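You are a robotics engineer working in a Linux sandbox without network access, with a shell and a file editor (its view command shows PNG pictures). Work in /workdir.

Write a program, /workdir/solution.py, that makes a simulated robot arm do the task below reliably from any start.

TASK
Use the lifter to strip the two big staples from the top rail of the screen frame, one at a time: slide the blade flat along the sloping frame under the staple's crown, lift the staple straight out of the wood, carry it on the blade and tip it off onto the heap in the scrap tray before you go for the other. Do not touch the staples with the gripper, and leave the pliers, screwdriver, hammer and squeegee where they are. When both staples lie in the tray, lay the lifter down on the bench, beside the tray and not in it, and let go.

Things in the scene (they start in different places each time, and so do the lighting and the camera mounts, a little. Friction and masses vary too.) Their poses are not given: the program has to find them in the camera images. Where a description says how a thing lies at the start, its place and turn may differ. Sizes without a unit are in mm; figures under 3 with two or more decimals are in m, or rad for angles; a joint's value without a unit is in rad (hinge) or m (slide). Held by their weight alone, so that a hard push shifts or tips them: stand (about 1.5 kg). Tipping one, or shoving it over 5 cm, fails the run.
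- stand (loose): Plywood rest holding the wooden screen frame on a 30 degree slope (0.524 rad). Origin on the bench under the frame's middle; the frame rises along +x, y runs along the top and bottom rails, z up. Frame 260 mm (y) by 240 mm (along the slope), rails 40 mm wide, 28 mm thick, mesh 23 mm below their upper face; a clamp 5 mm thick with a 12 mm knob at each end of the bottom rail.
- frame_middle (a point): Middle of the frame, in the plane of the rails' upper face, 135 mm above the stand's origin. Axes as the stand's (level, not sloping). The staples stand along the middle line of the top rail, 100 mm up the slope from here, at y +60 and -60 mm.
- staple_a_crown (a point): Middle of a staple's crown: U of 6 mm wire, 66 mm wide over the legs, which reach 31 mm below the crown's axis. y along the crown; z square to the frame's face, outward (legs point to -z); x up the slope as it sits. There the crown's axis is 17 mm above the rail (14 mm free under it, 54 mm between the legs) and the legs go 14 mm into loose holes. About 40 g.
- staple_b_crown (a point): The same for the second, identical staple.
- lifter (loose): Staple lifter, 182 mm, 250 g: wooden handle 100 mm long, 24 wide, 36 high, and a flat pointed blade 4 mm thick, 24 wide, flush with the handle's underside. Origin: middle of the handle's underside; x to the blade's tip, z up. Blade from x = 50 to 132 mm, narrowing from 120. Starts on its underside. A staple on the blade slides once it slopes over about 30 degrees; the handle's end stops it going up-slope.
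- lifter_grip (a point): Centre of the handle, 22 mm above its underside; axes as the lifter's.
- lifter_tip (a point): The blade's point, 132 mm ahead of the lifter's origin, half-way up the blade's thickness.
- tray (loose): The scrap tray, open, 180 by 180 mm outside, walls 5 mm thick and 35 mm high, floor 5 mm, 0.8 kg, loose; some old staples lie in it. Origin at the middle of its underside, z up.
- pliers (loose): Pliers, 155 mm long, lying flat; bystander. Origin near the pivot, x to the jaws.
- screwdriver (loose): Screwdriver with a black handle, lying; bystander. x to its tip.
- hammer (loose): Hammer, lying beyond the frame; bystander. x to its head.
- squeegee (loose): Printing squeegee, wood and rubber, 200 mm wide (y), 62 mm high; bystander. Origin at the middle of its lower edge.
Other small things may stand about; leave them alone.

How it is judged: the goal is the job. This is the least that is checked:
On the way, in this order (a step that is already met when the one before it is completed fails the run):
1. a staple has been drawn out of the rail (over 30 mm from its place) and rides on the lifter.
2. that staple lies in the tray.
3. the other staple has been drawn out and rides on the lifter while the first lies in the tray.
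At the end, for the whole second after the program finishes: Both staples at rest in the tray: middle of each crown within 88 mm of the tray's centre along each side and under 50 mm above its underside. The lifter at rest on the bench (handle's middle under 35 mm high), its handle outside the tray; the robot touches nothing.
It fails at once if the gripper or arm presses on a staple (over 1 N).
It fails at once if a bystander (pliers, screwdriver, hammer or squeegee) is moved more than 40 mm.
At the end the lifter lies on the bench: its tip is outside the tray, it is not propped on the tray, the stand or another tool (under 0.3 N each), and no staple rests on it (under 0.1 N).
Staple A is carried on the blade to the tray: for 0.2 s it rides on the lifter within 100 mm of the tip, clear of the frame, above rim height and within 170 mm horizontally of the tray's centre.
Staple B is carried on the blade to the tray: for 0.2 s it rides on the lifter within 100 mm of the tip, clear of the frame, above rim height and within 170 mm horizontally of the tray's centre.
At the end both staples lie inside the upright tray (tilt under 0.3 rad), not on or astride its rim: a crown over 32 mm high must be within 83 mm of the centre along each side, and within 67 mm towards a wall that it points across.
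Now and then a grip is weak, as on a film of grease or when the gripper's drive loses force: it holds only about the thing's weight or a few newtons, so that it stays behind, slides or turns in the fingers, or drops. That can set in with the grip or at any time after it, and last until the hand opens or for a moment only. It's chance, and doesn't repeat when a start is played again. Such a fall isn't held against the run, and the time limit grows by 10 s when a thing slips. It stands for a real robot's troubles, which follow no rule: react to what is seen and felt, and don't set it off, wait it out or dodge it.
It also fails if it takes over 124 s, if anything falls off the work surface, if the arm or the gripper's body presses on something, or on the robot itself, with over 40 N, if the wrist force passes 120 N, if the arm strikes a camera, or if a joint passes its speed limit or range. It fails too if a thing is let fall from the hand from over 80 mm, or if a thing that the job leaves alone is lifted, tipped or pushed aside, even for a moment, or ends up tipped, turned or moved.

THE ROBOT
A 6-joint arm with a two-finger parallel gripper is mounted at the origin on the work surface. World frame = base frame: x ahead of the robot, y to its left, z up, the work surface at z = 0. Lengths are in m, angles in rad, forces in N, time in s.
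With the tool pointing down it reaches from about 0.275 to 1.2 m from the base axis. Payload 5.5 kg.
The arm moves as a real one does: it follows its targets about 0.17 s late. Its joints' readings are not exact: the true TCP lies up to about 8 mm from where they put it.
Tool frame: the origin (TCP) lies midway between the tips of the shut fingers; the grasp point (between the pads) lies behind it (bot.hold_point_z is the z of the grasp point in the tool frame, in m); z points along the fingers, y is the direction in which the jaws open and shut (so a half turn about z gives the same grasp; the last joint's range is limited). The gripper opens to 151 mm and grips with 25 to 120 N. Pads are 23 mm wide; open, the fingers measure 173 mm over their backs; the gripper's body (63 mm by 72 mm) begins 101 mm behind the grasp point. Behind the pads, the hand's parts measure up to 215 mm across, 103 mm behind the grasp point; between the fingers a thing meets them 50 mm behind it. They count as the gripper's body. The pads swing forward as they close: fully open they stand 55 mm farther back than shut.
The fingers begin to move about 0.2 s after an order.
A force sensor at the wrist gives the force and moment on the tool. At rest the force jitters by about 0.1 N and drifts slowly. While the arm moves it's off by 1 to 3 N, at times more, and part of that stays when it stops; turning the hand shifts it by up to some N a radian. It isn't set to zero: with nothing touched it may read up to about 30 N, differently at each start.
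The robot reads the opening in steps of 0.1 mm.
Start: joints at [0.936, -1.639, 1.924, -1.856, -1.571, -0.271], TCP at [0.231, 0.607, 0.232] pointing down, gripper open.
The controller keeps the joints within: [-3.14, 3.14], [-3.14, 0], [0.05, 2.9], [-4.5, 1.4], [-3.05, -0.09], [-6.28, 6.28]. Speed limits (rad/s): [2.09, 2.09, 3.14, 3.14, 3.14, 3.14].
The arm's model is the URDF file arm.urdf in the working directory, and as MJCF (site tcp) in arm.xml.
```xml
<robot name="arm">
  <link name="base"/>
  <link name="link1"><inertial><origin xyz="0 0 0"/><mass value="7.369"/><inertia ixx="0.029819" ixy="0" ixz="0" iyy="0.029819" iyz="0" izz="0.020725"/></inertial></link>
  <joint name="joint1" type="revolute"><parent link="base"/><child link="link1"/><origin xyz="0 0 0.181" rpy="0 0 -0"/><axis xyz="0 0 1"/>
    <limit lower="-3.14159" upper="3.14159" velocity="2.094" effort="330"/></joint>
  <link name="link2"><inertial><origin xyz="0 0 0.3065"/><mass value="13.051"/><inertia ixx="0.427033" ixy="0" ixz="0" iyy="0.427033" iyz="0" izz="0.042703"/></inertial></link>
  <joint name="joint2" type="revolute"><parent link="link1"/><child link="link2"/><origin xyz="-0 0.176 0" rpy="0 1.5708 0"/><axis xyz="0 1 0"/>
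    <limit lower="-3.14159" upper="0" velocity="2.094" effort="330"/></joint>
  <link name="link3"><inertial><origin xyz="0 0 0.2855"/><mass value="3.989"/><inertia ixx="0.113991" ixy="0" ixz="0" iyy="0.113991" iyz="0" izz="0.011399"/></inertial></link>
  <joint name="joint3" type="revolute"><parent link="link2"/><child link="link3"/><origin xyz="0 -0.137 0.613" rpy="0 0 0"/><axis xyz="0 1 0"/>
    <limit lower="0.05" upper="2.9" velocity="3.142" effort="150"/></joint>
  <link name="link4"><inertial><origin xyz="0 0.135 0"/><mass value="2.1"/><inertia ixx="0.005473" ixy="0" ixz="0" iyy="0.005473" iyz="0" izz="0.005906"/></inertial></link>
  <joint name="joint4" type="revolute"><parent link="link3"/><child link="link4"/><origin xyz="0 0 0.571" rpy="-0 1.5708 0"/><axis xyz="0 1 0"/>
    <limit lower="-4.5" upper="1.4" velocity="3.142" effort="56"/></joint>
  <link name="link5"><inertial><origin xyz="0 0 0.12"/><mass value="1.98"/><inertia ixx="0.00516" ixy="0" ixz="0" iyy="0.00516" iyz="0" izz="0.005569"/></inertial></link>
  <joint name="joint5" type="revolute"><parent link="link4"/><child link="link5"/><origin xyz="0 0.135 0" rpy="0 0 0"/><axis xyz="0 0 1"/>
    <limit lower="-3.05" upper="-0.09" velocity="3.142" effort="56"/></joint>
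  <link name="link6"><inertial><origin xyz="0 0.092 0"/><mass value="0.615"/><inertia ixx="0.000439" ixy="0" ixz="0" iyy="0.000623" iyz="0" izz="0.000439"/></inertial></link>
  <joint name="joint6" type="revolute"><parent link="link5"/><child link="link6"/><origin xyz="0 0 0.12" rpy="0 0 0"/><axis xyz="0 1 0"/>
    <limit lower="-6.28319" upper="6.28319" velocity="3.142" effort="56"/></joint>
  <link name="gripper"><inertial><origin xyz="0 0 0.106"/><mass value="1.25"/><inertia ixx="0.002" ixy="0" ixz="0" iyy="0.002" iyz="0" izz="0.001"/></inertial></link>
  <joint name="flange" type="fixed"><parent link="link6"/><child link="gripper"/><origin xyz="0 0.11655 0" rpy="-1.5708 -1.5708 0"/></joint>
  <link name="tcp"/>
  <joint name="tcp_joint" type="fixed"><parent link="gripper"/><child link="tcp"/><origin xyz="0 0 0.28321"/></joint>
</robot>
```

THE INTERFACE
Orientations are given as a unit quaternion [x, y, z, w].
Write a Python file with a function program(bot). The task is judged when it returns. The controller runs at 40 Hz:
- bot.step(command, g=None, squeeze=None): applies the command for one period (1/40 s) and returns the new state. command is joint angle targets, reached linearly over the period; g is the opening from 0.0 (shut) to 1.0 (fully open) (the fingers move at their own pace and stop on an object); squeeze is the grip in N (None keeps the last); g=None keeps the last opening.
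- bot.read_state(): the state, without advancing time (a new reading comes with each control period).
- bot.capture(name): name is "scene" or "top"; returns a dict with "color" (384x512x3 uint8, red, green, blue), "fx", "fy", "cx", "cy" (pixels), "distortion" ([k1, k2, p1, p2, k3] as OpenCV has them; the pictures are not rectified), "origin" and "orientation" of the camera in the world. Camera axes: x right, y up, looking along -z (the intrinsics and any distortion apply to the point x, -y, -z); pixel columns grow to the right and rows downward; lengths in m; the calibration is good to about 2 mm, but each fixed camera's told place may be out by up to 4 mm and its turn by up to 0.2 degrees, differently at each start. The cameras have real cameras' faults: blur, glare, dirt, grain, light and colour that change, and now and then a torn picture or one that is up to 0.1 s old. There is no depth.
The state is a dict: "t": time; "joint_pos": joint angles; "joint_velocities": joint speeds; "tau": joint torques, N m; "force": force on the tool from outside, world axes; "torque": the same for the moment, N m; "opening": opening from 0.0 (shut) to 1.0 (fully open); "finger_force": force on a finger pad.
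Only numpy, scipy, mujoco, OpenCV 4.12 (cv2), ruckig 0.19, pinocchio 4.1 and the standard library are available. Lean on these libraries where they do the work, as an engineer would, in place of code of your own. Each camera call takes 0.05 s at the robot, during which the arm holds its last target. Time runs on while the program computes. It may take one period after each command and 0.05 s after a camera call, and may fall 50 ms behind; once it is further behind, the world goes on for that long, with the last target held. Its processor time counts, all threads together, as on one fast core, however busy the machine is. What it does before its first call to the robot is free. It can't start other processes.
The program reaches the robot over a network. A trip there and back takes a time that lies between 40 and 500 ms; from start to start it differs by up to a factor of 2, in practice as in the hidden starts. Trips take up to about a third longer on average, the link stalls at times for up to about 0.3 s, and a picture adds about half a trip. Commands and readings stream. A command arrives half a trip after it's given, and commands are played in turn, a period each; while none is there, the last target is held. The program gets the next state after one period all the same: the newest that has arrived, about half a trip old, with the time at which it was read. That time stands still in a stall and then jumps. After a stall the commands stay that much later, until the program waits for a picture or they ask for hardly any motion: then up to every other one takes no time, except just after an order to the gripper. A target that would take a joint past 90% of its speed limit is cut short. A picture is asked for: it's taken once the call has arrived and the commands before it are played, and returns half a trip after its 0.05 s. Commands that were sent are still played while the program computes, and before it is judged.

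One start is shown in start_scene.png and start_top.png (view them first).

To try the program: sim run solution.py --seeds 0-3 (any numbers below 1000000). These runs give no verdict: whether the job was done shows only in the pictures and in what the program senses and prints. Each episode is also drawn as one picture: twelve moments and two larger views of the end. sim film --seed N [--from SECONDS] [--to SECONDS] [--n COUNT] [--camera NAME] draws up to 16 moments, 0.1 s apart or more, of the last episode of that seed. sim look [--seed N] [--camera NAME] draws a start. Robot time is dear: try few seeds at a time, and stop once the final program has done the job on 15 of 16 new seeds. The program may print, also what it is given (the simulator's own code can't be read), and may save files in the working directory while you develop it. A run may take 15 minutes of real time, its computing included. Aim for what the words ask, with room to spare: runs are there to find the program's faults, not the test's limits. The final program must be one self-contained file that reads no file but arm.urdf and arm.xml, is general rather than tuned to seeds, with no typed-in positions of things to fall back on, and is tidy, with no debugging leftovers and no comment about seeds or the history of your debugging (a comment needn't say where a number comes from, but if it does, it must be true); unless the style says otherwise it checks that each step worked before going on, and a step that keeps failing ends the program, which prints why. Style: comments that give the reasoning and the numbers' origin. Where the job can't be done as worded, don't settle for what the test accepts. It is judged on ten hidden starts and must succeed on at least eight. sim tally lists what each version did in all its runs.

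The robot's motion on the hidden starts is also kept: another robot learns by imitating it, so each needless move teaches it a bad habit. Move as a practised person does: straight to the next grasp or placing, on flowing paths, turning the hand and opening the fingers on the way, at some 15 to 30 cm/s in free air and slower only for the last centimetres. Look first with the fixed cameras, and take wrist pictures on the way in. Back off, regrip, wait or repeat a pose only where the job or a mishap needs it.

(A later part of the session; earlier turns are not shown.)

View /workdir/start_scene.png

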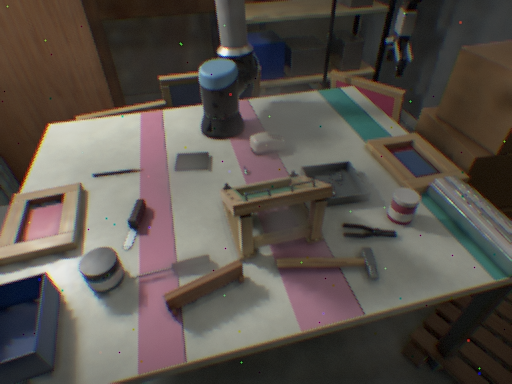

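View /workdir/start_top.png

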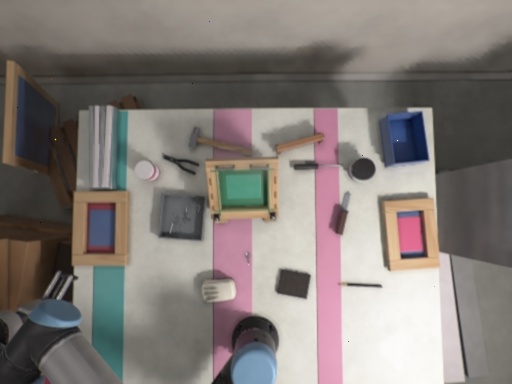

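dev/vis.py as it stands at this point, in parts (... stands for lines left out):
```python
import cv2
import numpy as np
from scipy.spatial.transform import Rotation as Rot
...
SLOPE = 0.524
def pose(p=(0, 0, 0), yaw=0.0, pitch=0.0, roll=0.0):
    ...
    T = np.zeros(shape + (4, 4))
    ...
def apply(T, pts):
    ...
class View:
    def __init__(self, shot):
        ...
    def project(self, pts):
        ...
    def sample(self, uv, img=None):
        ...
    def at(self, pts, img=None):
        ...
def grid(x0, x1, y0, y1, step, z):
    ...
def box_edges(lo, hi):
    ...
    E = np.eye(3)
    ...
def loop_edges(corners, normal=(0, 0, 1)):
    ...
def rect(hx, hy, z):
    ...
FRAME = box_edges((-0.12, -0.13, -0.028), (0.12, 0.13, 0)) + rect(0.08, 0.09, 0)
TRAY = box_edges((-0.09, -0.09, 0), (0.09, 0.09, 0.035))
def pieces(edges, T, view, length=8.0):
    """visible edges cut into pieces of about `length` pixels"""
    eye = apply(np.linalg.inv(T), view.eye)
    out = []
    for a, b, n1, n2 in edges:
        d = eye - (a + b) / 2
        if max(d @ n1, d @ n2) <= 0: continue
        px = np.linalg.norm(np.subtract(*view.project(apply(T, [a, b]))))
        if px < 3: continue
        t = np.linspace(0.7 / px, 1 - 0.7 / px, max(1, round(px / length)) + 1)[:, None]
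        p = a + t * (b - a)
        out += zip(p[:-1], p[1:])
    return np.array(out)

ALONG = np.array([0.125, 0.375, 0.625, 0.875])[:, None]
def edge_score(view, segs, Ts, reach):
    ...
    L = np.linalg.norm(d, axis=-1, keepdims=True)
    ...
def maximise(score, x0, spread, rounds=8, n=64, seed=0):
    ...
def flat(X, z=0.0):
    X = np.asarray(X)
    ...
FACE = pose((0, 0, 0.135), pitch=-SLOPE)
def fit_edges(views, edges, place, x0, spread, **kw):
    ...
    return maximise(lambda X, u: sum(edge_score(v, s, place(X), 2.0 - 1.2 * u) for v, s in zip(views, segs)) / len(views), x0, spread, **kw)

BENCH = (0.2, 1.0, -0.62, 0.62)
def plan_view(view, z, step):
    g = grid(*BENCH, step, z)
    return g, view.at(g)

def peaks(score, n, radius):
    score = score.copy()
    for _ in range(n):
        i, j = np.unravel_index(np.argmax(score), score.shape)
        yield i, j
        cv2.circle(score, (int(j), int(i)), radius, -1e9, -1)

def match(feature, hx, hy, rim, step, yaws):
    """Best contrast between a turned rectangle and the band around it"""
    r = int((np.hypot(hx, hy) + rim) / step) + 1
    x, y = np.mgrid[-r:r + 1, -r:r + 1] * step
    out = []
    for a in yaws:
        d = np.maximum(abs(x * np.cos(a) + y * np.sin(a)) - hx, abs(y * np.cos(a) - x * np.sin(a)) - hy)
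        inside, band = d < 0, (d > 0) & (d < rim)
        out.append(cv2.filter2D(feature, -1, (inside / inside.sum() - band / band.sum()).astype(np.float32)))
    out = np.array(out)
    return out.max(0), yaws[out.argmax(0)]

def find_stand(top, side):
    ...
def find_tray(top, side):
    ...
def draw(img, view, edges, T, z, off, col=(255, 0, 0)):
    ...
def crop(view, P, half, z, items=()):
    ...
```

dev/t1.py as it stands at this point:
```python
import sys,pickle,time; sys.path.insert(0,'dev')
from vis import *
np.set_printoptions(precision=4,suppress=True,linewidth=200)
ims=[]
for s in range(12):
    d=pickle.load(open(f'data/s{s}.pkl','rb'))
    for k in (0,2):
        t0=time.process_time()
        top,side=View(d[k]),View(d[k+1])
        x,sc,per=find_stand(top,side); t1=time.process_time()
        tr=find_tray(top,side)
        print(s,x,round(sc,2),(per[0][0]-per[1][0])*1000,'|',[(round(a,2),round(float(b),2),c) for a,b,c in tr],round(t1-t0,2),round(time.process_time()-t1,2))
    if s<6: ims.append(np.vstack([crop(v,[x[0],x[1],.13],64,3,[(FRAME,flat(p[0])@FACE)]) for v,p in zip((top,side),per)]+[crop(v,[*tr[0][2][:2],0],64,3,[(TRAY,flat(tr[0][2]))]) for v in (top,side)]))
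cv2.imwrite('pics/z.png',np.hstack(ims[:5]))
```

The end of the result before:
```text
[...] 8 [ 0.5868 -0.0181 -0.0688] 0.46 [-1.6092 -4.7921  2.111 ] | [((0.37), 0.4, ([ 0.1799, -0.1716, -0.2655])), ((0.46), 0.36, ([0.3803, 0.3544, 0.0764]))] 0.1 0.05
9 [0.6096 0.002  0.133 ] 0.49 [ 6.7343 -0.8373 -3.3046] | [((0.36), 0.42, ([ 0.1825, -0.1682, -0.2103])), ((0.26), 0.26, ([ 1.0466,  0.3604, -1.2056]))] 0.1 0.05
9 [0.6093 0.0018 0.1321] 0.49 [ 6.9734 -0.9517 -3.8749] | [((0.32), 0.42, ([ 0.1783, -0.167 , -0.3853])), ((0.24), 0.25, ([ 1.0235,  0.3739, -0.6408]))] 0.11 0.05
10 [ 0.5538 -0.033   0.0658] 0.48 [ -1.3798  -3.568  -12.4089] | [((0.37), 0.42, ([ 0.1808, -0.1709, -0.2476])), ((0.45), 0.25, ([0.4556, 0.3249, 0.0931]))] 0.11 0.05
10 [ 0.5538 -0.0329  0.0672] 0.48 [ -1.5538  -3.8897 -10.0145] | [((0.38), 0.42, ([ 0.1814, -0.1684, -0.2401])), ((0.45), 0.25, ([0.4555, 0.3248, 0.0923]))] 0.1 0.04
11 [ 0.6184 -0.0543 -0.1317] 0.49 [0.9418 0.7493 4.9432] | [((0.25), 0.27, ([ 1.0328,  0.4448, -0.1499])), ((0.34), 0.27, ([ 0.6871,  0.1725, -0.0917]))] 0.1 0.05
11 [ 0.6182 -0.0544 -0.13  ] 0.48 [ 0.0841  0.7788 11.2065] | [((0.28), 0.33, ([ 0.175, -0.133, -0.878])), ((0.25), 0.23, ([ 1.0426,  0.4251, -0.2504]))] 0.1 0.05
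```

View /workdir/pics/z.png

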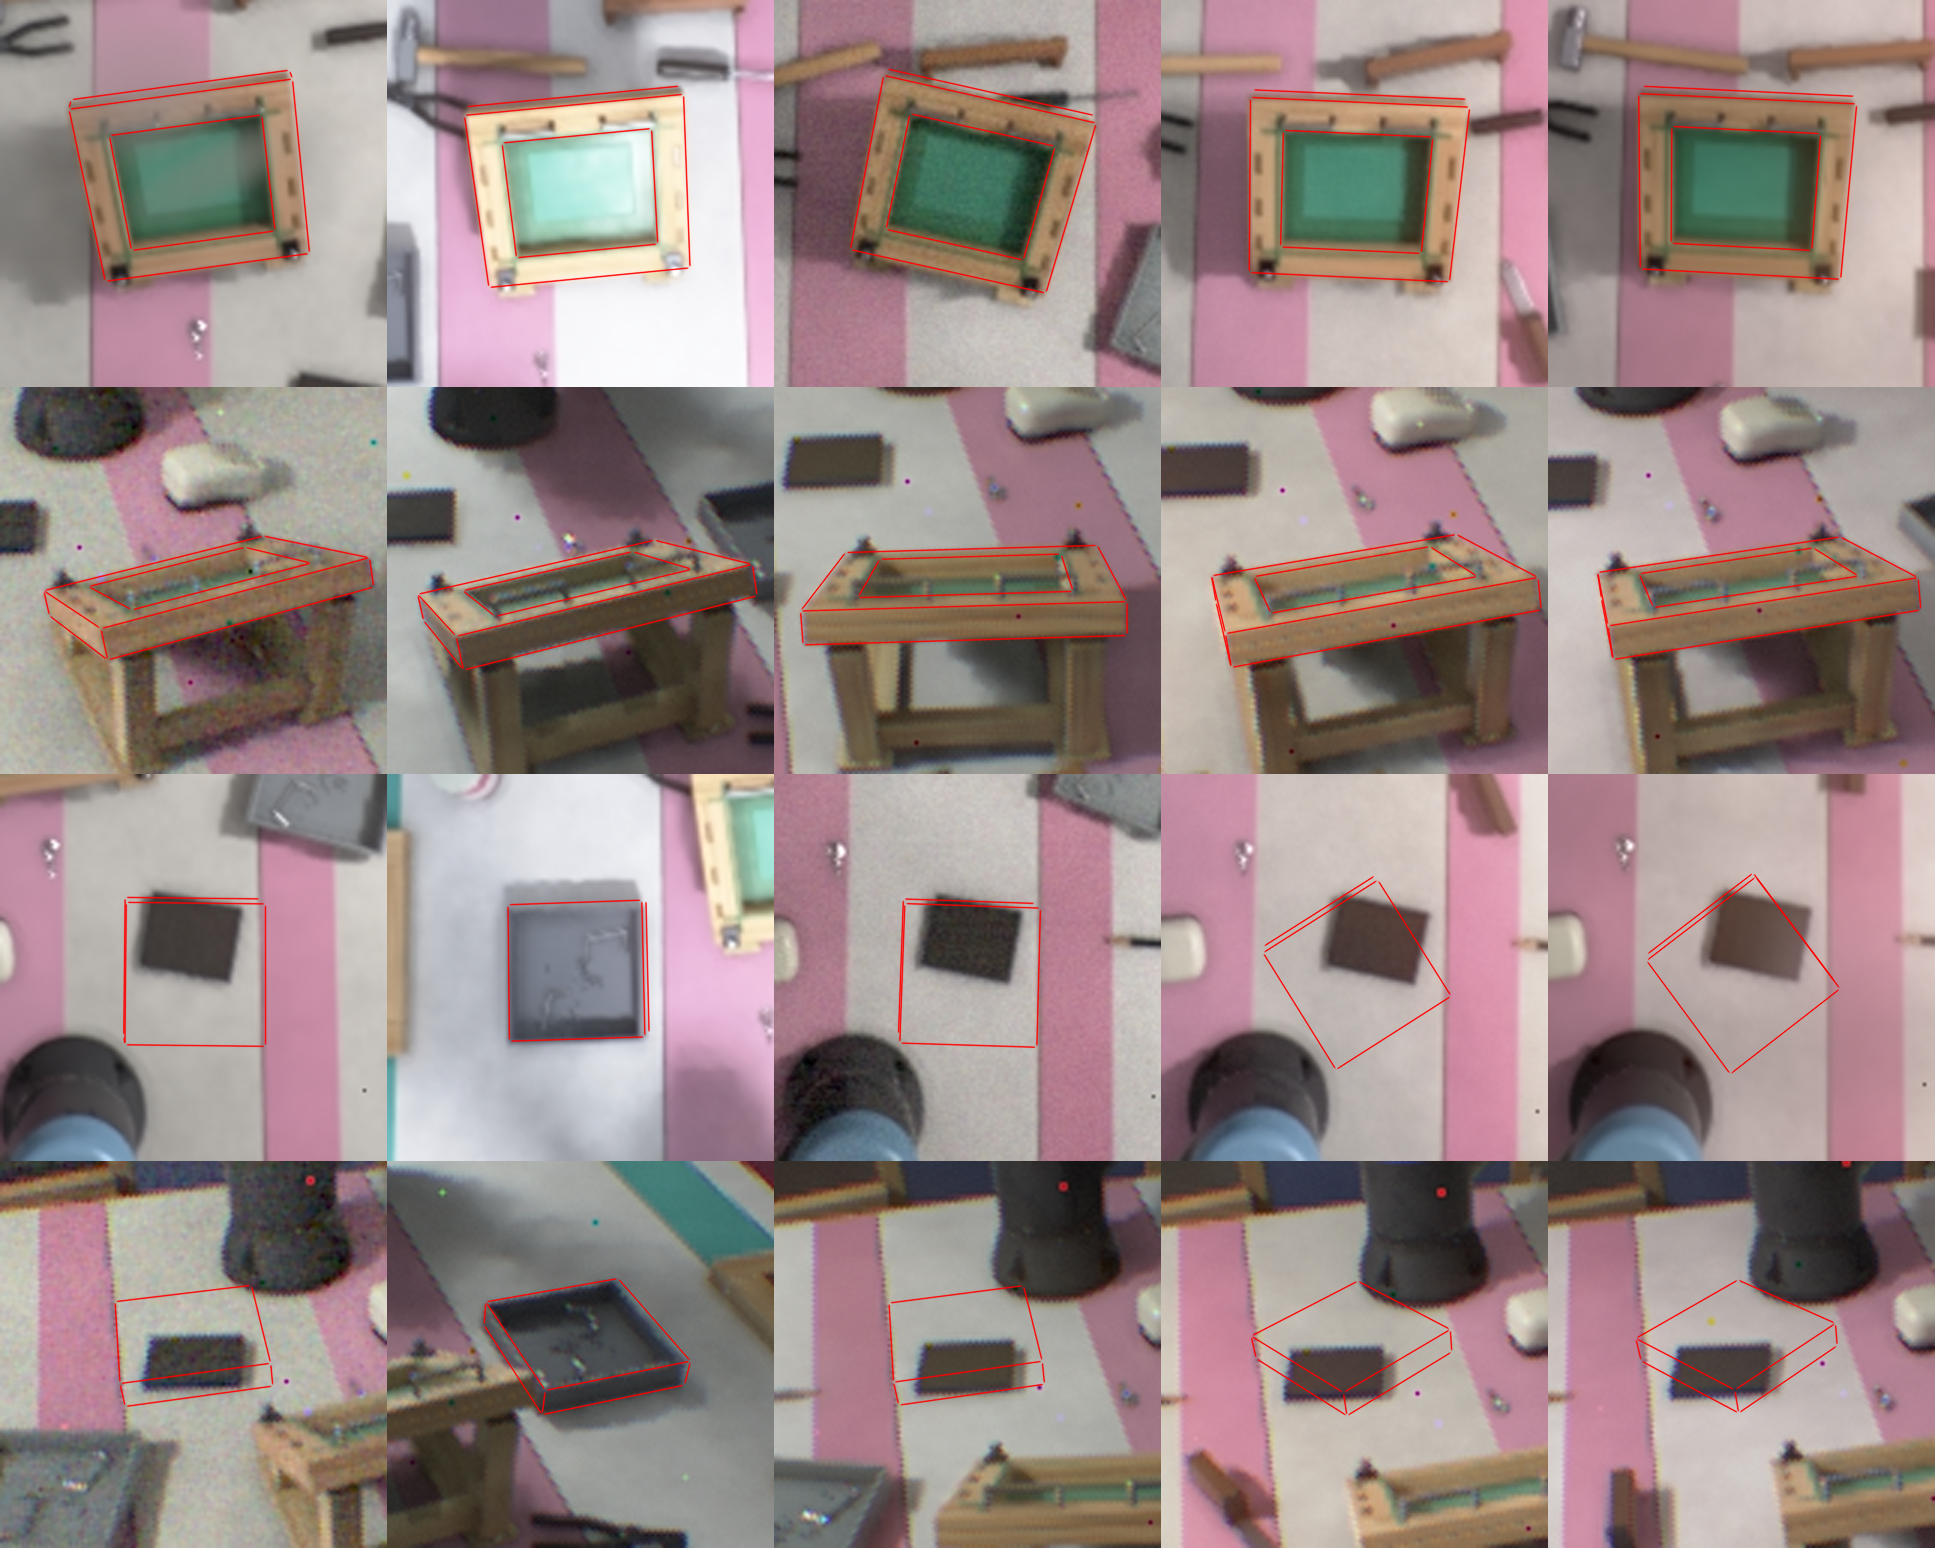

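```bash
cd /workdir; python - <<'E'
s=open('dev/vis.py').read()
a=s.index('def match(');b=s.index('def draw(')
s=s[:a]+'''def rectangles(g, feature, hx, hy, band, yaws, count):
    """Places (x, y, yaw) where a rectangle stands out from its surroundings on all four sides."""
    step = g[1, 0, 0] - g[0, 0, 0]
    size = int(np.hypot(*feature.shape))
    mid = (np.array(feature.shape) - 1) / 2
    nx, ny, nb = (max(1, round(v / step)) for v in (hx, hy, band))
    best, best_yaw = np.full(feature.shape, -1e3, np.float32), np.zeros(feature.shape)
    for a in yaws:
        R = np.array([[np.cos(a), np.sin(a)], [-np.sin(a), np.cos(a)]])
        M = np.c_[R, mid[::-1] - R @ [size / 2, size / 2]]
        f = cv2.warpAffine(feature, M, (size, size), flags=cv2.INTER_LINEAR | cv2.WARP_INVERSE_MAP, borderMode=cv2.BORDER_REPLICATE)
        sides = []
        for axis, n, kernel in ((0, nx, (2 * ny - 1, nb | 1)), (1, ny, (nb | 1, 2 * nx - 1))):
            strip = cv2.blur(f, kernel)
            k = nb // 2 + 1
            sides += [np.roll(strip, sign * (n - k), axis) - np.roll(strip, sign * (n + k), axis) for sign in (1, -1)]
        s = cv2.warpAffine(np.min(sides, 0) + 0.3 * np.mean(sides, 0), M, feature.shape[::-1])
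        best_yaw[s > best] = a
        best = np.maximum(best, s)
    out = []
    for _ in range(count):
        i, j = np.unravel_index(np.argmax(best), best.shape)
        out.append((best[i, j], np.array([*g[i, j, :2], best_yaw[i, j]])))
        cv2.circle(best, (int(j), int(i)), max(nx, ny), -1e3, -1)
    return out

def find_stand(top, side):
    g, c = plan_view(top, 0.125, 0.007)
    green = (c[..., 1] - c[..., 0]) / (c.mean(-1) + 0.1)
    cands = rectangles(g, np.clip(green, -0.2, 0.2), 0.07, 0.09, 0.02, np.radians(np.arange(-90, 90, 7.5)), 1)
    place = lambda X: flat(X) @ FACE
    x, sc = fit_edges([top, side], FRAME, place, cands[0][1], [0.010, 0.008, 0.06], n=96)
    per = [fit_edges([v], FRAME, place, x, [0.004, 0.004, 0.015]) for v in (top, side)]
    return x, sc, per

def find_tray(top, side):
    g, c = plan_view(top, 0.03, 0.0075)
    dark = np.clip(-np.log(c.max(-1) + 0.02), -0.2, 0.9)
    res = []
    for s, x in rectangles(g, dark, 0.09, 0.09, 0.02, np.radians(np.arange(-45, 45, 6)), 3):
        x, sc = fit_edges([top, side], TRAY, flat, x, [0.006, 0.006, 0.05])
        inner = np.median(top.at(apply(flat(x), grid(-.06, .06, -.06, .06, .01, 0.005).reshape(-1, 3))), 0)
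        res.append((sc, s, np.ptp(inner) / inner.mean(), x))
    return res

HANDLE = box_edges((-0.05, -0.012, 0), (0.05, 0.012, 0.036))
BLADE = loop_edges([(0.05, -0.012, 0.003), (0.12, -0.012, 0.003), (0.132, 0, 0.003), (0.12, 0.012, 0.003), (0.05, 0.012, 0.003)])[:4]
LIFTER = HANDLE + BLADE
def find_lifter(top, side):
    g, c = plan_view(top, 0.025, 0.004)
    L = np.log(c + 0.03)
    brown = np.clip(0.7 * L[..., 0] - 0.5 * L[..., 1] - L[..., 2], 0, 1.2)
    res = []
    for s, x in rectangles(g, brown, 0.05, 0.014, 0.012, np.radians(np.arange(-90, 90, 9)), 5):
        fits = [fit_edges([top, side], LIFTER, flat, x + [0, 0, turn], [0.005, 0.005, 0.06], rounds=6, n=48) for turn in (0, np.pi)]
        fits.sort(key=lambda f: -f[1])
        x, sc = fits[0]
        col = [np.median(v.at(apply(flat(x), grid(-.04, .04, -.004, .005, .004, 0.036).reshape(-1, 3))), 0) for v in (top, side)]
        res.append((sc, fits[1][1], s, x, col))
    return res

'''+s[b:]
a=s.index('def peaks(');b=s.index('def rectangles(')
s=s[:a]+s[b:]
open('dev/vis.py','w').write(s)
E
cat > dev/t1.py <<'E'
import sys,pickle,time; sys.path.insert(0,'dev')
from vis import *
np.set_printoptions(precision=3,suppress=True,linewidth=200)
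ims=[]
for s in range(12):
    d=pickle.load(open(f'data/s{s}.pkl','rb'))
    top,side=View(d[0]),View(d[1])
    x,sc,per=find_stand(top,side); t1=time.process_time()
    tr=find_tray(top,side); t2=time.process_time()
    li=find_lifter(top,side)
    print(s,x,round(t2-t1,2),round(time.process_time()-t2,2))
    for r in tr: print('   T',np.array(r[:3]),r[3])
    for r in li: print('   L',np.array(r[:3]),r[3],*r[4])
    x=li[0][3]
    ims.append(np.vstack([crop(v,apply(flat(x),[.04,0,0]),36,4,[(LIFTER,flat(x))]) for v in (top,side)]))
cv2.imwrite('pics/z.png',np.vstack([np.hstack(ims[:6]),np.hstack(ims[6:])]))
E
python dev/t1.py
```

View /workdir/pics/z.png

```text
0 [0.519 0.029 0.138] 0.07 0.14
   T [0.502 0.265 0.124] [ 0.437 -0.336 -0.271]
   T [0.342 0.233 0.039] [ 0.408 -0.485 -0.1  ]
   T [0.319 0.233 0.067] [ 0.171 -0.124 -0.883]
   L [0.504 0.473 0.437] [ 0.735 -0.192 -1.449] [0.367 0.361 0.353] [0.423 0.387 0.39 ]
   L [0.492 0.449 0.387] [ 0.802 -0.066 -1.307] [0.73  0.566 0.429] [0.423 0.322 0.239]
   L [0.497 0.421 0.358] [ 0.823 -0.162  1.744] [0.784 0.61  0.462] [0.451 0.35  0.253]
   L [0.396 0.37  0.337] [0.363 0.632 1.56 ] [0.558 0.291 0.332] [0.58  0.433 0.347]
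   L [0.4   0.376 0.33 ] [0.544 0.618 1.671] [0.553 0.301 0.343] [0.483 0.474 0.591]
1 [ 0.555 -0.02   0.07 ] 0.06 0.13
   T [0.496 0.355 0.149] [0.405 0.289 0.014]
   T [0.344 0.157 0.026] [ 0.843 -0.153 -0.014]
   T [0.294 0.151 0.026] [ 0.191 -0.141 -1.121]
   L [0.427 0.391 0.501] [ 0.727 -0.186  4.704] [0.405 0.391 0.393] [1.013 1.048 1.015]
   L [0.542 0.469 0.411] [ 0.489 -0.357  0.139] [0.577 0.485 0.463] [0.767 0.726 0.692]
   L [0.427 0.4   0.313] [0.355 0.639 1.588] [0.415 0.227 0.255] [0.6   0.509 0.404]
   L [0.377 0.335 0.293] [0.951 0.499 4.75 ] [0.304 0.297 0.252] [0.594 0.673 0.619]
   L [0.338 0.327 0.291] [ 0.548  0.643 -1.161] [0.55  0.383 0.353] [0.425 0.361 0.372]
2 [ 0.618 -0.059 -0.211] 0.06 0.12
   T [0.443 0.424 0.633] [ 0.655 -0.068 -0.206]
   T [0.539 0.288 0.1  ] [ 0.478 -0.374 -0.362]
   T [0.314 0.243 0.038] [ 0.18  -0.125 -0.92 ]
   L [0.557 0.464 0.839] [0.463 0.318 0.094] [0.404 0.316 0.271] [0.407 0.301 0.302]
   L [0.434 0.377 0.433] [ 0.819 -0.146  1.451] [0.67  0.55  0.428] [0.563 0.404 0.276]
   L [0.422 0.399 0.354] [0.545 0.612 1.609] [0.55  0.263 0.313] [0.339 0.402 0.54 ]
   L [0.414 0.39  0.347] [ 0.822 -0.083  1.707] [0.74  0.572 0.431] [0.467 0.335 0.202]
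   L [0.421 0.399 0.329] [0.365 0.63  1.59 ] [0.521 0.248 0.282] [0.466 0.34  0.265]
3 [ 0.611 -0.045 -0.005] 0.06 0.12
   T [0.476 0.271 0.156] [ 0.44   0.365 -0.176]
   T [0.454 0.259 0.67 ] [ 0.642 -0.062 -0.042]
   T [0.3   0.229 0.102] [ 0.182 -0.128 -0.975]
   L [0.476 0.47  0.508] [ 0.724 -0.254  1.624] [0.477 0.376 0.367] [0.935 0.769 0.843]
   L [0.377 0.36  0.414] [ 0.557 -0.141  0.361] [0.43  0.435 0.304] [0.889 0.794 0.616]
   L [0.408 0.368 0.38 ] [0.541 0.603 1.554] [0.5   0.272 0.295] [0.346 0.474 0.651]
   L [0.429 0.416 0.361] [0.361 0.626 1.587] [0.531 0.284 0.318] [0.583 0.527 0.433]
   L [0.45  0.372 0.346] [0.721 0.289 4.469] [0.212 0.24  0.243] [0.649 0.727 0.705]
4 [ 0.596  0.001 -0.037] 0.06 0.12
   T [0.418 0.313 0.649] [ 0.625 -0.019 -0.081]
   T [0.284 0.2   0.064] [0.518 0.228 0.39 ]
   T [0.442 0.191 0.174] [0.479 0.355 0.221]
   L [0.467 0.458 0.531] [ 0.719 -0.243 -1.383] [0.454 0.38  0.358] [0.989 0.958 0.888]
   L [0.439 0.351 0.402] [0.701 0.259 1.236] [0.277 0.287 0.286] [0.575 0.618 0.6  ]
   L [0.391 0.377 0.341] [0.539 0.613 1.601] [0.472 0.238 0.276] [0.309 0.395 0.524]
   L [0.402 0.38  0.341] [0.36  0.626 1.609] [0.471 0.248 0.279] [0.399 0.305 0.245]
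   L [0.432 0.401 0.335] [0.724 0.319 4.484] [0.217 0.218 0.221] [0.613 0.653 0.636]
5 [ 0.568  0.035 -0.117] 0.05 0.12
   T [0.532 0.339 0.133] [ 0.483 -0.287 -0.15 ]
   T [0.41  0.278 0.609] [ 0.568  0.05  -0.143]
   T [0.319 0.247 0.044] [ 0.74   0.239 -0.456]
   L [0.602 0.489 0.628] [0.466 0.307 0.465] [0.418 0.329 0.299] [0.394 0.309 0.377]
   L [0.466 0.411 0.437] [ 0.712 -0.26  -1.262] [0.456 0.376 0.434] [0.354 0.314 0.333]
   L [0.412 0.378 0.332] [0.54  0.606 1.594] [0.55  0.311 0.352] [0.358 0.436 0.602]
   L [0.431 0.411 0.317] [0.362 0.631 1.615] [0.529 0.297 0.34 ] [0.411 0.304 0.275]
   L [0.351 0.315 0.264] [0.543 0.599 1.074] [0.553 0.319 0.374] [0.369 0.443 0.609]
6 [0.592 0.033 0.073] 0.07 0.13
   T [0.406 0.329 0.612] [0.623 0.031 0.032]
   T [0.456 0.312 0.103] [ 0.405 -0.291 -0.084]
   T [0.309 0.23  0.031] [ 0.721 -0.477  0.183]
   L [0.517 0.434 0.759] [0.403 0.365 0.295] [0.387 0.314 0.269] [0.412 0.331 0.359]
   L [0.548 0.518 0.554] [ 0.7   -0.221 -1.171] [0.298 0.295 0.308] [1.005 1.048 1.001]
   L [0.488 0.428 0.393] [0.765 0.348 4.184] [0.329 0.338 0.336] [0.889 0.918 0.908]
   L [0.379 0.373 0.364] [ 0.299 -0.294  4.581] [0.563 0.407 0.486] [0.921 0.665 0.784]
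   L [0.411 0.403 0.359] [ 0.803 -0.123  5.058] [0.774 0.631 0.524] [0.639 0.493 0.352]
7 [0.605 0.024 0.006] 0.06 0.11
   T [0.406 0.346 0.615] [ 0.618  0.011 -0.029]
   T [0.469 0.291 0.126] [0.455 0.362 0.16 ]
   T [0.318 0.211 0.043] [ 0.173 -0.145 -1.307]
   L [0.513 0.484 0.4  ] [ 0.668 -0.183 -1.292] [0.325 0.322 0.315] [0.966 1.019 0.964]
   L [0.483 0.417 0.38 ] [ 0.478 -0.284  0.039] [0.495 0.388 0.342] [0.449 0.344 0.295]
   L [0.379 0.373 0.373] [0.953 0.53  1.529] [0.502 0.394 0.307] [0.342 0.646 0.633]
   L [0.445 0.419 0.356] [0.759 0.315 3.95 ] [0.328 0.343 0.361] [0.807 0.862 0.856]
   L [0.396 0.369 0.334] [0.537 0.611 1.548] [0.478 0.235 0.279] [0.291 0.384 0.538]
8 [ 0.587 -0.019 -0.068] 0.06 0.11
   T [0.462 0.33  0.162] [0.381 0.354 0.073]
   T [0.378 0.312 0.626] [ 0.587 -0.017 -0.005]
   T [0.309 0.216 0.052] [ 0.182 -0.142 -0.74 ]
   L [0.478 0.466 0.504] [ 0.64 -0.24 -0.75] [0.423 0.395 0.387] [0.988 0.988 0.967]
   L [0.512 0.443 0.484] [ 0.432 -0.294  0.01 ] [0.502 0.405 0.362] [0.489 0.356 0.299]
   L [0.431 0.358 0.348] [ 0.782 -0.149  1.494] [0.623 0.542 0.448] [0.75  0.566 0.407]
   L [0.381 0.36  0.346] [0.544 0.612 1.562] [0.431 0.236 0.264] [0.331 0.434 0.61 ]
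   L [0.361 0.328 0.333] [ 0.508 -0.112  0.39 ] [0.348 0.351 0.269] [0.938 0.809 0.657]
9 [0.61  0.002 0.133] 0.06 0.12
   T [0.436 0.213 0.548] [ 0.64  -0.003  0.033]
   T [0.29  0.188 0.022] [ 0.173 -0.143 -0.737]
   T [0.294 0.15  0.21 ] [0.577 0.149 0.244]
   L [0.526 0.453 0.789] [0.423 0.384 0.28 ] [0.482 0.352 0.314] [0.406 0.312 0.318]
   L [0.479 0.467 0.519] [ 0.744 -0.235  4.48 ] [0.416 0.377 0.388] [0.605 0.493 0.415]
   L [0.413 0.404 0.324] [0.545 0.613 1.541] [0.695 0.352 0.402] [0.403 0.453 0.618]
   L [0.388 0.38  0.315] [0.618 0.225 0.768] [0.346 0.341 0.326] [0.687 0.735 0.738]
   L [0.387 0.37  0.315] [0.542 0.05  1.846] [0.66  0.646 0.486] [0.929 0.855 0.713]
10 [ 0.554 -0.033  0.066] 0.06 0.12
   T [0.4   0.282 0.65 ] [ 0.559 -0.047  0.059]
   T [0.312 0.229 0.072] [ 0.182 -0.144 -0.652]
   T [0.458 0.223 0.155] [0.455 0.325 0.093]
   L [0.499 0.473 0.385] [ 0.787 -0.314 -1.005] [0.414 0.408 0.433] [1.009 0.78  0.916]
   L [0.521 0.465 0.36 ] [ 0.479 -0.314  0.368] [0.489 0.41  0.392] [0.489 0.399 0.358]
   L [0.377 0.365 0.346] [ 0.495 -0.133  0.489] [0.308 0.351 0.261] [0.951 0.864 0.704]
   L [0.414 0.359 0.342] [0.542 0.614 1.552] [0.533 0.276 0.329] [0.323 0.433 0.616]
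   L [0.405 0.389 0.32 ] [0.364 0.63  1.538] [0.547 0.274 0.325] [0.525 0.42  0.341]
11 [ 0.618 -0.054 -0.131] 0.06 0.12
   T [0.39  0.26  0.454] [ 0.648 -0.062 -0.163]
   T [0.321 0.16  0.224] [ 0.676  0.174 -0.201]
   T [0.319 0.126 0.222] [0.637 0.093 0.233]
   L [0.544 0.515 0.472] [ 0.458  0.305 -0.364] [0.645 0.55  0.505] [0.401 0.313 0.281]
   L [0.444 0.439 0.317] [ 0.733 -0.275  1.742] [0.546 0.501 0.496] [0.979 0.734 0.853]
   L [0.324 0.312 0.249] [ 0.705 -0.329  3.532] [0.69  0.556 0.595] [0.805 0.552 0.618]
   L [0.393 0.358 0.245] [0.534 0.603 1.566] [0.782 0.496 0.513] [0.314 0.426 0.601]
   L [0.403 0.389 0.241] [0.355 0.628 1.53 ] [0.608 0.373 0.393] [0.542 0.419 0.354]
```

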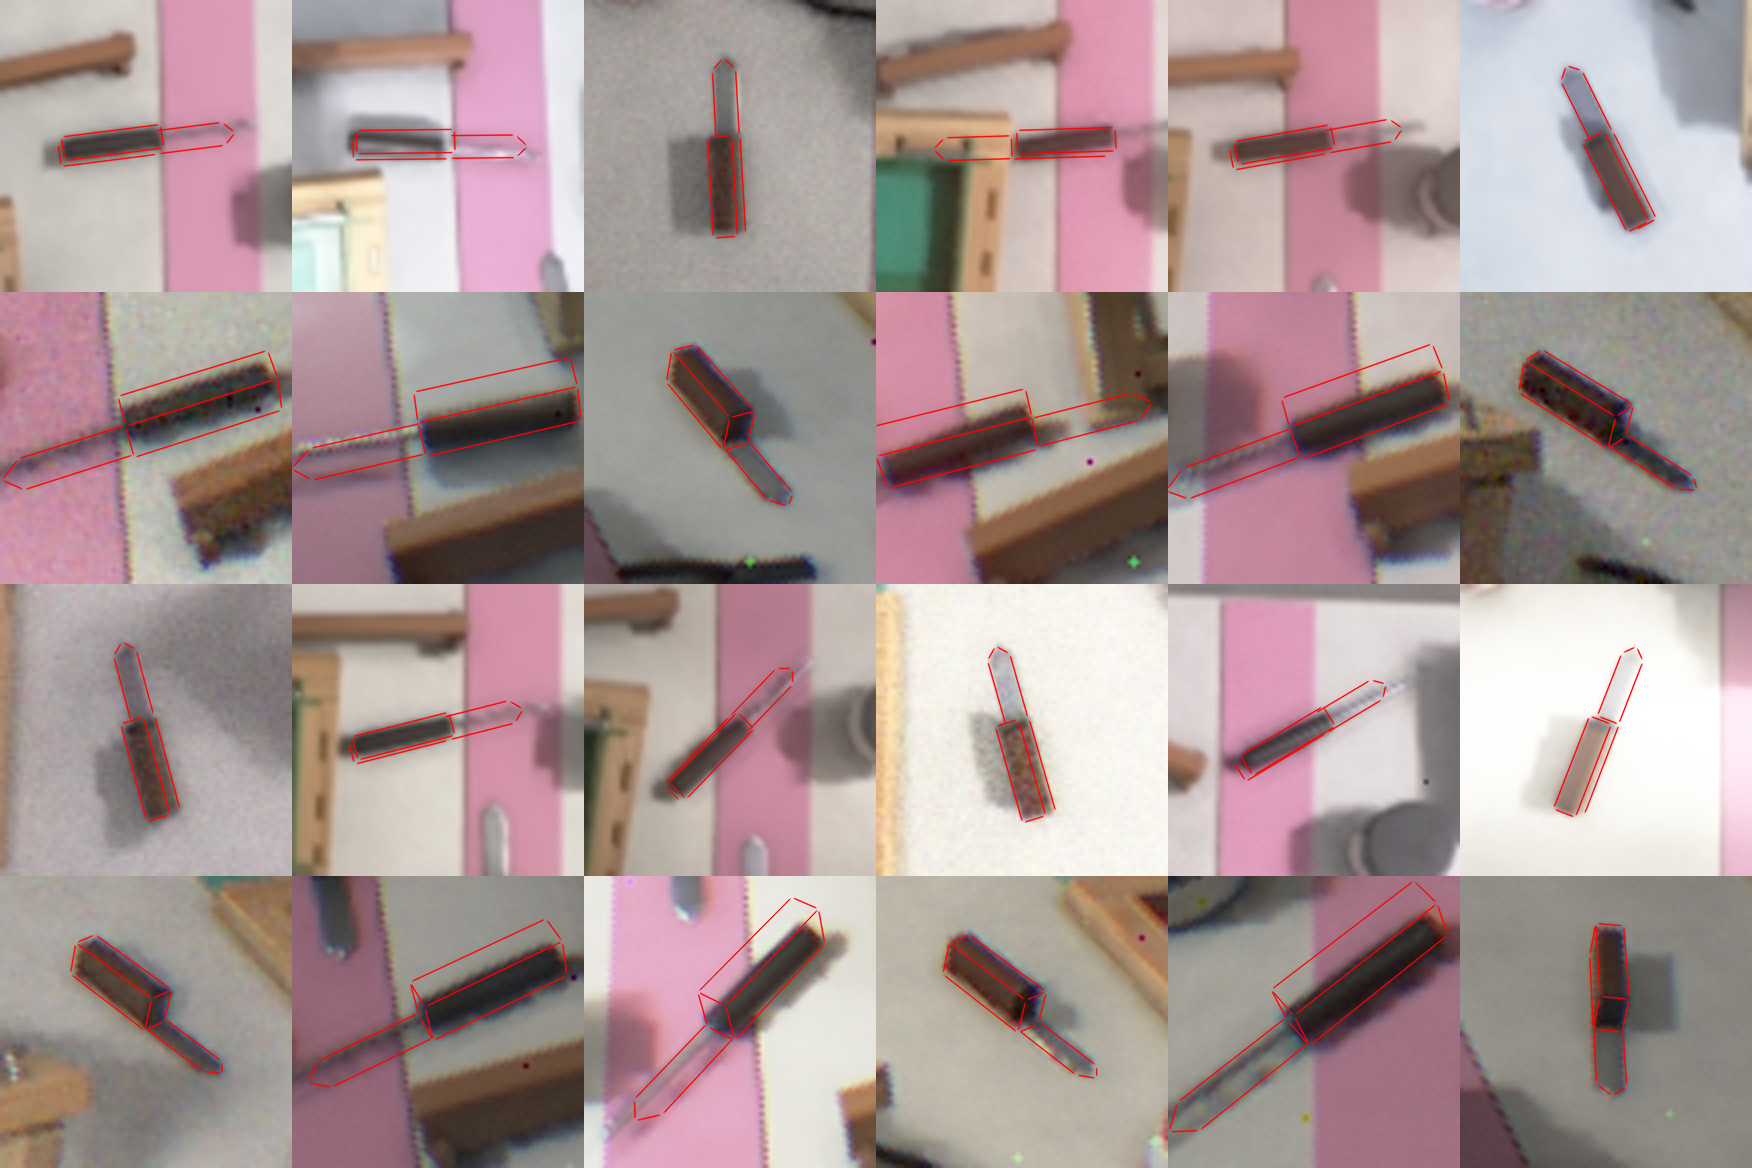

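```bash
cd /workdir; python - <<'E'
s=open('dev/vis.py').read()
a=s.index('def find_stand(');b=s.index('def draw(')
s=s[:a]+'''def find_stand(top, side):
    g, c = plan_view(top, 0.125, 0.007)
    green = (c[..., 1] - c[..., 0]) / (c.mean(-1) + 0.1)
    cands = rectangles(g, np.clip(green, -0.2, 0.2), 0.07, 0.09, 0.02, np.radians(np.arange(-90, 90, 7.5)), 1)
    place = lambda X: flat(X) @ FACE
    x, sc = fit_edges([top, side], FRAME, place, cands[0][1], [0.010, 0.008, 0.06], n=96)
    segs = [pieces(FRAME, place(x), v) for v in (top, side)]
    y, sc = maximise(lambda X, u: (edge_score(top, segs[0], place(X[:, :3]), 1.5 - 0.7 * u) + edge_score(side, segs[1], place(X[:, [3, 4, 2]]), 1.5 - 0.7 * u)) / 2,
                     [*x, *x[:2]], [0.004, 0.004, 0.012, 0.004, 0.004], rounds=10, n=80)
    x = np.array([0.65 * y[0] + 0.35 * y[3], 0.45 * y[1] + 0.55 * y[4], y[2]])
    for v, own in ((top, y[:2]), (side, y[3:])):
        v.c = v.c + v.project(np.array([*own, 0.135])) - v.project(np.array([*x[:2], 0.135]))
    return x, sc, y

def darkness(views, z, step):
    g = grid(*BENCH, step, z)
    return g, [np.clip(-np.log(v.at(g).max(-1) + 0.02), -0.2, 0.9) for v in views]

def find_tray(top, side):
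    g, d = darkness((top, side), 0.025, 0.0075)
    res = []
    for s, x in rectangles(g, np.minimum(d[0], 0.5) + np.minimum(d[1], 0.5), 0.09, 0.09, 0.02, np.radians(np.arange(-45, 45, 6)), 4):
        x, sc = fit_edges([top, side], TRAY, flat, x, [0.007, 0.007, 0.06])
        inner = np.median(top.at(apply(flat(x), grid(-.06, .06, -.06, .06, .01, 0.005).reshape(-1, 3))), 0)
        res.append((sc, s, np.ptp(inner) / inner.mean(), x))
    return res

HANDLE = box_edges((-0.05, -0.012, 0), (0.05, 0.012, 0.036))
BLADE = loop_edges([(0.05, -0.012, 0.003), (0.12, -0.012, 0.003), (0.132, 0, 0.003), (0.12, 0.012, 0.003), (0.05, 0.012, 0.003)])[:4]
LIFTER = HANDLE + BLADE
IN_HANDLE = np.array([(x, y, z) for x in np.linspace(-0.042, 0.042, 8) for y in (-0.006, 0.006) for z in (0.007, 0.018, 0.03)])
ON_BLADE = np.array([(x, y, 0.004) for x in np.linspace(0.085, 0.118, 5) for y in (-0.005, 0, 0.005)])
def lifter_looks(view, T):
    h = np.log(view.at(apply(T, IN_HANDLE)) + 0.03)
    b = np.log(view.at(apply(T, ON_BLADE)) + 0.03)
    return np.array([np.median(h[:, 0] - h[:, 2]), -np.percentile(h[:, 0], 85), np.median(b[:, 0] - b[:, 1])])

def find_lifter(top, side):
    g, d = darkness((top, side), 0.018, 0.004)
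    res = []
    for s, x in rectangles(g, d[0] + 0.5 * np.minimum(d[0], d[1]), 0.05, 0.015, 0.012, np.radians(np.arange(-90, 90, 9)), 6):
        fits = [fit_edges([top, side], LIFTER, flat, x + [0, 0, turn], [0.005, 0.005, 0.06], rounds=6, n=48) for turn in (0, np.pi)]
        fits.sort(key=lambda f: -f[1])
        x, sc = fits[0]
        col = [lifter_looks(v, flat(x)) for v in (top, side)]
        res.append((sc, fits[1][1], s, x, col))
    return res

'''+s[b:]
s=s.replace('''        if max(d @ n1, d @ n2) <= 0: continue
''','''        if max(d @ n1, d @ n2) <= 0: continue
        if edges is not FRAME and edges is not TRAY and min(d @ n1, d @ n2) > 0 and n1 @ n2 < 0.5: continue
''')
open('dev/vis.py','w').write(s)
E
python dev/t1.py
```

```text
0 [0.519 0.029 0.137] 0.08 0.13
   T [0.498 0.411 0.125] [ 0.437 -0.335 -0.271]
   T [0.341 0.314 0.054] [ 0.405 -0.48  -0.163]
   T [0.314 0.313 0.067] [ 0.669 -0.487  0.619]
   T [0.318 0.304 0.067] [ 0.17  -0.124 -0.888]
   L [0.492 0.462 0.776] [ 0.737 -0.194 -1.471] [0.036 0.682 0.225] [0.006 0.748 0.203]
   L [0.494 0.395 0.538] [ 0.456 -0.423  2.91 ] [-0.08   0.438 -0.064] [-0.13   0.43   0.037]
   L [0.454 0.438 0.511] [ 0.719  0.304 -1.32 ] [-0.05   0.368 -0.055] [-0.017  0.345 -0.016]
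   L [0.487 0.428 0.441] [ 0.377 -0.401 -0.278] [-0.083  0.399 -0.054] [-0.069  0.686 -0.102]
   L [0.415 0.348 0.422] [ 0.49  -0.083  0.112] [0.27  0.08  0.065] [ 0.295 -0.052  0.054]
   L [0.443 0.347 0.389] [ 0.527 -0.309 -1.817] [-0.077  0.539 -0.077] [-0.07   0.355 -0.088]
1 [ 0.554 -0.025  0.077] 0.08 0.12
   T [0.531 0.309 0.15 ] [0.403 0.287 0.008]
   T [0.297 0.303 0.022] [ 0.172 -0.141 -0.677]
   T [0.367 0.195 0.028] [ 0.849 -0.151 -0.036]
   T [0.272 0.193 0.22 ] [0.167 0.09  0.287]
   L [0.455 0.414 0.788] [ 0.743 -0.184  4.535] [-0.011  0.41   0.152] [-0.094  0.753  0.205]
   L [0.627 0.542 0.425] [ 0.487 -0.358  0.136] [ 0.215  0.454 -0.01 ] [ 0.117  0.119 -0.041]
   L [0.447 0.375 0.411] [0.681 0.148 1.309] [ 0.114  0.218 -0.002] [ 0.123  0.651 -0.034]
   L [0.473 0.439 0.41 ] [0.325 0.259 1.615] [-0.149  0.952 -0.066] [-0.12   1.202 -0.039]
   L [0.354 0.353 0.392] [ 0.722 -0.14  -0.956] [ 0.009  0.288 -0.022] [0.018 0.239 0.157]
   L [0.43  0.368 0.38 ] [ 0.472  0.042 -1.148] [ 0.182 -0.06  -0.172] [ 0.422  0.164 -0.04 ]
2 [ 0.62  -0.059 -0.21 ] 0.08 0.12
   T [0.508 0.419 0.104] [ 0.477 -0.374 -0.333]
   T [0.356 0.293 0.09 ] [ 0.448 -0.453 -0.329]
   T [0.369 0.251 0.003] [ 0.637 -0.395 -0.094]
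   T [0.353 0.224 0.39 ] [ 0.783 -0.086 -0.307]
   L [0.558 0.469 0.777] [0.465 0.319 0.094] [ 0.288  0.571 -0.055] [ 0.386  0.689 -0.036]
   L [0.5   0.467 0.556] [ 0.448 -0.444  2.901] [-0.104  0.748 -0.044] [ 0.005  0.736 -0.004]
   L [0.521 0.488 0.521] [ 0.486 -0.455  2.903] [-0.092  0.709 -0.112] [-0.014  0.637 -0.022]
   L [0.437 0.416 0.452] [ 0.695 -0.139  1.306] [-0.086  0.81  -0.295] [0.376 0.396 0.098]
   L [0.508 0.454 0.43 ] [ 0.466 -0.449  2.884] [-0.101  0.736 -0.085] [ 0.004  0.753 -0.008]
   L [0.558 0.545 0.427] [ 0.404 -0.515  3.221] [0.051 0.469 0.001] [0.203 0.3   0.074]
3 [ 0.611 -0.043 -0.01 ] 0.08 0.12
   T [0.473 0.363 0.161] [ 0.44   0.363 -0.175]
   T [0.329 0.275 0.171] [ 0.765 -0.182  0.521]
   T [0.306 0.272 0.08 ] [ 0.179 -0.142 -0.64 ]
   T [0.277 0.269 0.174] [ 0.706 -0.308  0.403]
   L [0.469 0.455 0.669] [ 0.727 -0.254  1.655] [0.211 0.435 0.022] [0.268 0.326 0.06 ]
   L [0.396 0.351 0.445] [ 0.649 -0.133  3.449] [0.116 0.872 0.068] [0.388 0.639 0.085]
   L [0.433 0.351 0.432] [ 0.605 -0.129 -0.186] [ 0.154  1.089 -0.093] [0.414 0.24  0.085]
   L [0.408 0.324 0.385] [ 0.39   0.287 -0.209] [-0.12   0.384 -0.122] [-0.006  0.343 -0.086]
   L [0.376 0.36  0.381] [ 0.557 -0.148  0.183] [ 0.28   0.194 -0.274] [ 0.348 -0.09   0.11 ]
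   L [0.497 0.446 0.377] [ 0.419 -0.309  0.419] [ 0.275  0.263 -0.012] [0.382 0.315 0.083]
4 [ 0.598  0.001 -0.036] 0.08 0.12
   T [0.34  0.295 0.219] [ 0.655 -0.305  0.286]
   T [0.438 0.279 0.175] [0.479 0.357 0.225]
   T [0.311 0.263 0.028] [ 0.625 -0.393 -0.07 ]
   T [0.29  0.246 0.025] [ 0.179 -0.131 -0.895]
   L [0.426 0.425 0.615] [ 0.722 -0.24  -1.4  ] [0.197 0.553 0.135] [0.147 0.091 0.122]
   L [0.389 0.34  0.415] [ 0.639 -0.086  3.396] [0.18  0.728 0.093] [0.342 0.62  0.071]
   L [0.359 0.331 0.388] [ 0.523 -0.097  0.314] [ 0.25   0.268 -0.433] [0.361 0.067 0.021]
   L [0.345 0.317 0.383] [0.802 0.252 3.329] [-0.08   0.308 -0.058] [-0.11   0.276 -0.023]
   L [0.452 0.366 0.375] [0.723 0.25  1.263] [-0.047  0.503 -0.069] [-0.045  0.763 -0.098]
   L [0.384 0.353 0.369] [ 0.668  0.561 -0.146] [-0.566  1.176 -0.624] [-0.496  1.08  -0.635]
5 [ 0.567  0.035 -0.115] 0.07 0.13
   T [0.515 0.471 0.135] [ 0.487 -0.26  -0.152]
   T [0.316 0.307 0.019] [ 0.171 -0.141 -0.773]
   T [0.419 0.279 0.613] [ 0.588  0.052 -0.077]
   T [0.313 0.261 0.044] [ 0.745  0.251 -0.524]
   L [0.485 0.42  0.91 ] [ 0.714 -0.261 -1.271] [0.03  0.42  0.002] [0.065 0.825 0.054]
   L [0.66  0.498 0.707] [0.465 0.307 0.453] [ 0.249  0.72  -0.008] [0.289 0.863 0.01 ]
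   L [0.409 0.355 0.487] [ 0.496 -0.069 -0.048] [ 0.261  0.02  -0.006] [0.265 0.023 0.184]
   L [0.411 0.382 0.451] [ 0.251  0.178 -1.705] [-0.005  0.379  0.216] [0.007 0.377 0.283]
   L [0.473 0.398 0.448] [ 0.533 -0.373  3.094] [-0.068  0.108  0.001] [-0.129  0.701 -0.063]
   L [0.573 0.46  0.44 ] [ 0.432 -0.359 -0.208] [-0.063  0.636 -0.003] [-0.08   0.938 -0.037]
6 [0.591 0.033 0.07 ] 0.08 0.13
   T [0.477 0.493 0.091] [ 0.402 -0.318 -0.102]
   T [0.301 0.314 0.222] [ 0.752 -0.237 -0.859]
   T [0.329 0.307 0.142] [ 0.816  0.29  -0.651]
   T [0.356 0.249 0.029] [ 0.385 -0.498 -0.112]
   L [0.51  0.472 0.928] [ 0.701 -0.219 -1.184] [-0.018  0.836  0.217] [0.016 0.143 0.195]
   L [0.567 0.469 0.657] [0.402 0.365 0.298] [0.267 0.676 0.012] [ 0.308  0.72  -0.016]
   L [0.482 0.401 0.562] [0.763 0.349 4.21 ] [-0.041  0.785 -0.031] [-0.03  0.13 -0.03]
   L [0.486 0.373 0.494] [ 0.44  -0.399  3.143] [-0.089  0.735 -0.083] [-0.108  0.404 -0.133]
   L [0.528 0.445 0.445] [ 0.362 -0.394 -0.148] [-0.137  0.839 -0.018] [-0.176  0.914 -0.064]
   L [0.437 0.422 0.434] [0.723 0.312 0.829] [-0.02   0.49  -0.025] [-0.024  0.03  -0.099]
7 [ 0.608  0.023 -0.001] 0.08 0.12
   T [0.429 0.341 0.12 ] [0.456 0.363 0.177]
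   T [0.307 0.249 0.279] [ 0.739 -0.127 -0.371]
   T [0.297 0.238 0.062] [ 0.654 -0.501  0.556]
   T [0.331 0.235 0.051] [ 0.185 -0.16  -0.374]
   L [0.481 0.461 0.593] [ 0.667 -0.17  -1.333] [0.027 0.741 0.219] [-0.015  0.007  0.206]
   L [0.469 0.4   0.503] [ 0.472 -0.256 -0.029] [0.163 0.577 0.239] [0.145 0.3   0.28 ]
   L [0.408 0.404 0.422] [ 0.69  -0.042  4.416] [-0.086  0.696  0.003] [ 0.315  0.456 -0.003]
   L [0.443 0.383 0.41 ] [0.758 0.317 3.967] [-0.066  0.616 -0.041] [-0.059  0.157 -0.054]
   L [0.368 0.342 0.403] [ 0.533 -0.077  0.296] [ 0.239  0.365 -0.535] [ 0.336 -0.064  0.085]
   L [0.455 0.44  0.393] [ 0.78  -0.095  4.791] [0.37  0.347 0.192] [ 0.318  0.746 -0.004]
8 [ 0.587 -0.017 -0.077] 0.08 0.13
   T [0.457 0.389 0.16 ] [0.382 0.35  0.073]
   T [0.361 0.286 0.642] [ 0.628 -0.017 -0.326]
   T [0.308 0.23  0.067] [ 0.67  -0.489  0.955]
   T [0.317 0.222 0.172] [0.614 0.086 0.089]
   L [0.461 0.44  0.741] [ 0.638 -0.228 -0.812] [0.085 0.616 0.174] [0.103 0.296 0.284]
   L [0.531 0.444 0.546] [ 0.432 -0.293 -0.001] [ 0.315  0.589 -0.052] [ 0.485  0.631 -0.029]
   L [0.517 0.414 0.442] [ 0.713  0.306 -1.587] [-0.069  0.604 -0.072] [ 0.013  0.115 -0.069]
   L [0.332 0.328 0.414] [0.806 0.312 3.357] [-0.055  0.37  -0.069] [-0.036  0.044 -0.037]
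   L [0.408 0.355 0.403] [ 0.662 -0.088  1.311] [-0.025  0.554  0.06 ] [0.304 0.382 0.189]
   L [0.468 0.467 0.371] [ 0.439 -0.511  3.237] [0.087 0.411 0.017] [0.189 0.227 0.069]
9 [0.612 0.003 0.121] 0.08 0.13
   T [0.437 0.325 0.55 ] [0.635 0.    0.091]
   T [0.566 0.314 0.052] [ 0.381 -0.354  0.076]
   T [0.306 0.256 0.026] [ 0.686 -0.481  0.202]
   T [0.298 0.232 0.059] [ 0.258 -0.198 -0.526]
   L [0.447 0.439 0.787] [ 0.746 -0.228  4.478] [0.068 0.436 0.184] [0.077 0.128 0.204]
   L [0.608 0.499 0.716] [0.421 0.385 0.265] [ 0.373  0.606 -0.014] [ 0.397  0.777 -0.072]
   L [0.378 0.342 0.459] [ 0.563 -0.101  0.506] [ 0.154  0.201 -0.523] [ 0.189 -0.085  0.022]
   L [0.473 0.413 0.43 ] [ 0.368 -0.43   3.33 ] [-0.057  0.455 -0.02 ] [-0.233  0.766 -0.128]
   L [0.427 0.372 0.417] [0.629 0.199 1.052] [ 0.06   0.507 -0.026] [ 0.053  0.63  -0.072]
   L [0.474 0.351 0.417] [ 0.451 -0.422  3.332] [-0.029 -0.034 -0.002] [-0.171  0.569 -0.184]
10 [ 0.553 -0.033  0.061] 0.07 0.12
   T [0.456 0.328 0.154] [0.455 0.321 0.091]
   T [0.309 0.291 0.074] [ 0.662 -0.491  0.812]
   T [0.433 0.269 0.651] [ 0.584 -0.046  0.04 ]
   T [0.318 0.262 0.07 ] [ 0.182 -0.144 -0.602]
   L [0.493 0.447 0.736] [ 0.789 -0.312 -1.039] [ 0.001  0.62  -0.062] [ 0.095  0.034 -0.059]
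   L [0.537 0.47  0.635] [ 0.478 -0.313  0.359] [ 0.198  0.574 -0.062] [ 0.18   0.587 -0.064]
   L [0.384 0.372 0.507] [ 0.493 -0.132  0.495] [ 0.199  0.467 -0.665] [ 0.312 -0.106 -0.07 ]
   L [0.484 0.392 0.476] [0.74  0.264 3.922] [-0.094  0.379 -0.049] [-0.085  0.174 -0.08 ]
   L [0.397 0.34  0.458] [ 0.596 -0.122  3.481] [-0.144  0.704  0.129] [0.245 0.197 0.052]
   L [0.499 0.433 0.428] [ 0.5  -0.51  3.28] [0.07  0.458 0.021] [0.159 0.402 0.016]
11 [ 0.619 -0.054 -0.131] 0.09 0.12
   T [0.335 0.271 0.203] [ 0.688  0.172 -0.087]
   T [0.487 0.254 0.019] [ 0.44  -0.382  0.014]
   T [0.33  0.244 0.013] [ 0.701  0.614 -0.664]
   T [0.288 0.243 0.084] [ 0.656 -0.399 -0.01 ]
   L [0.425 0.411 0.599] [ 0.739 -0.278  1.581] [0.1   0.363 0.063] [ 0.105  0.291 -0.073]
   L [0.542 0.503 0.456] [ 0.458  0.306 -0.367] [ 0.212  0.284 -0.001] [ 0.28   0.597 -0.056]
   L [0.373 0.32  0.379] [ 0.694 -0.134  1.195] [0.037 0.34  0.092] [ 0.292  0.568 -0.046]
   L [0.46  0.364 0.335] [ 0.652 -0.145  3.027] [ 0.004  0.881 -0.04 ] [0.33  0.164 0.165]
   L [0.374 0.326 0.324] [0.693 0.189 1.584] [0.043 0.717 0.004] [-0.003  0.65  -0.053]
   L [0.39  0.333 0.283] [ 0.391  0.593 -0.076] [-0.263  0.556 -0.057] [0.219 0.6   0.249]
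```

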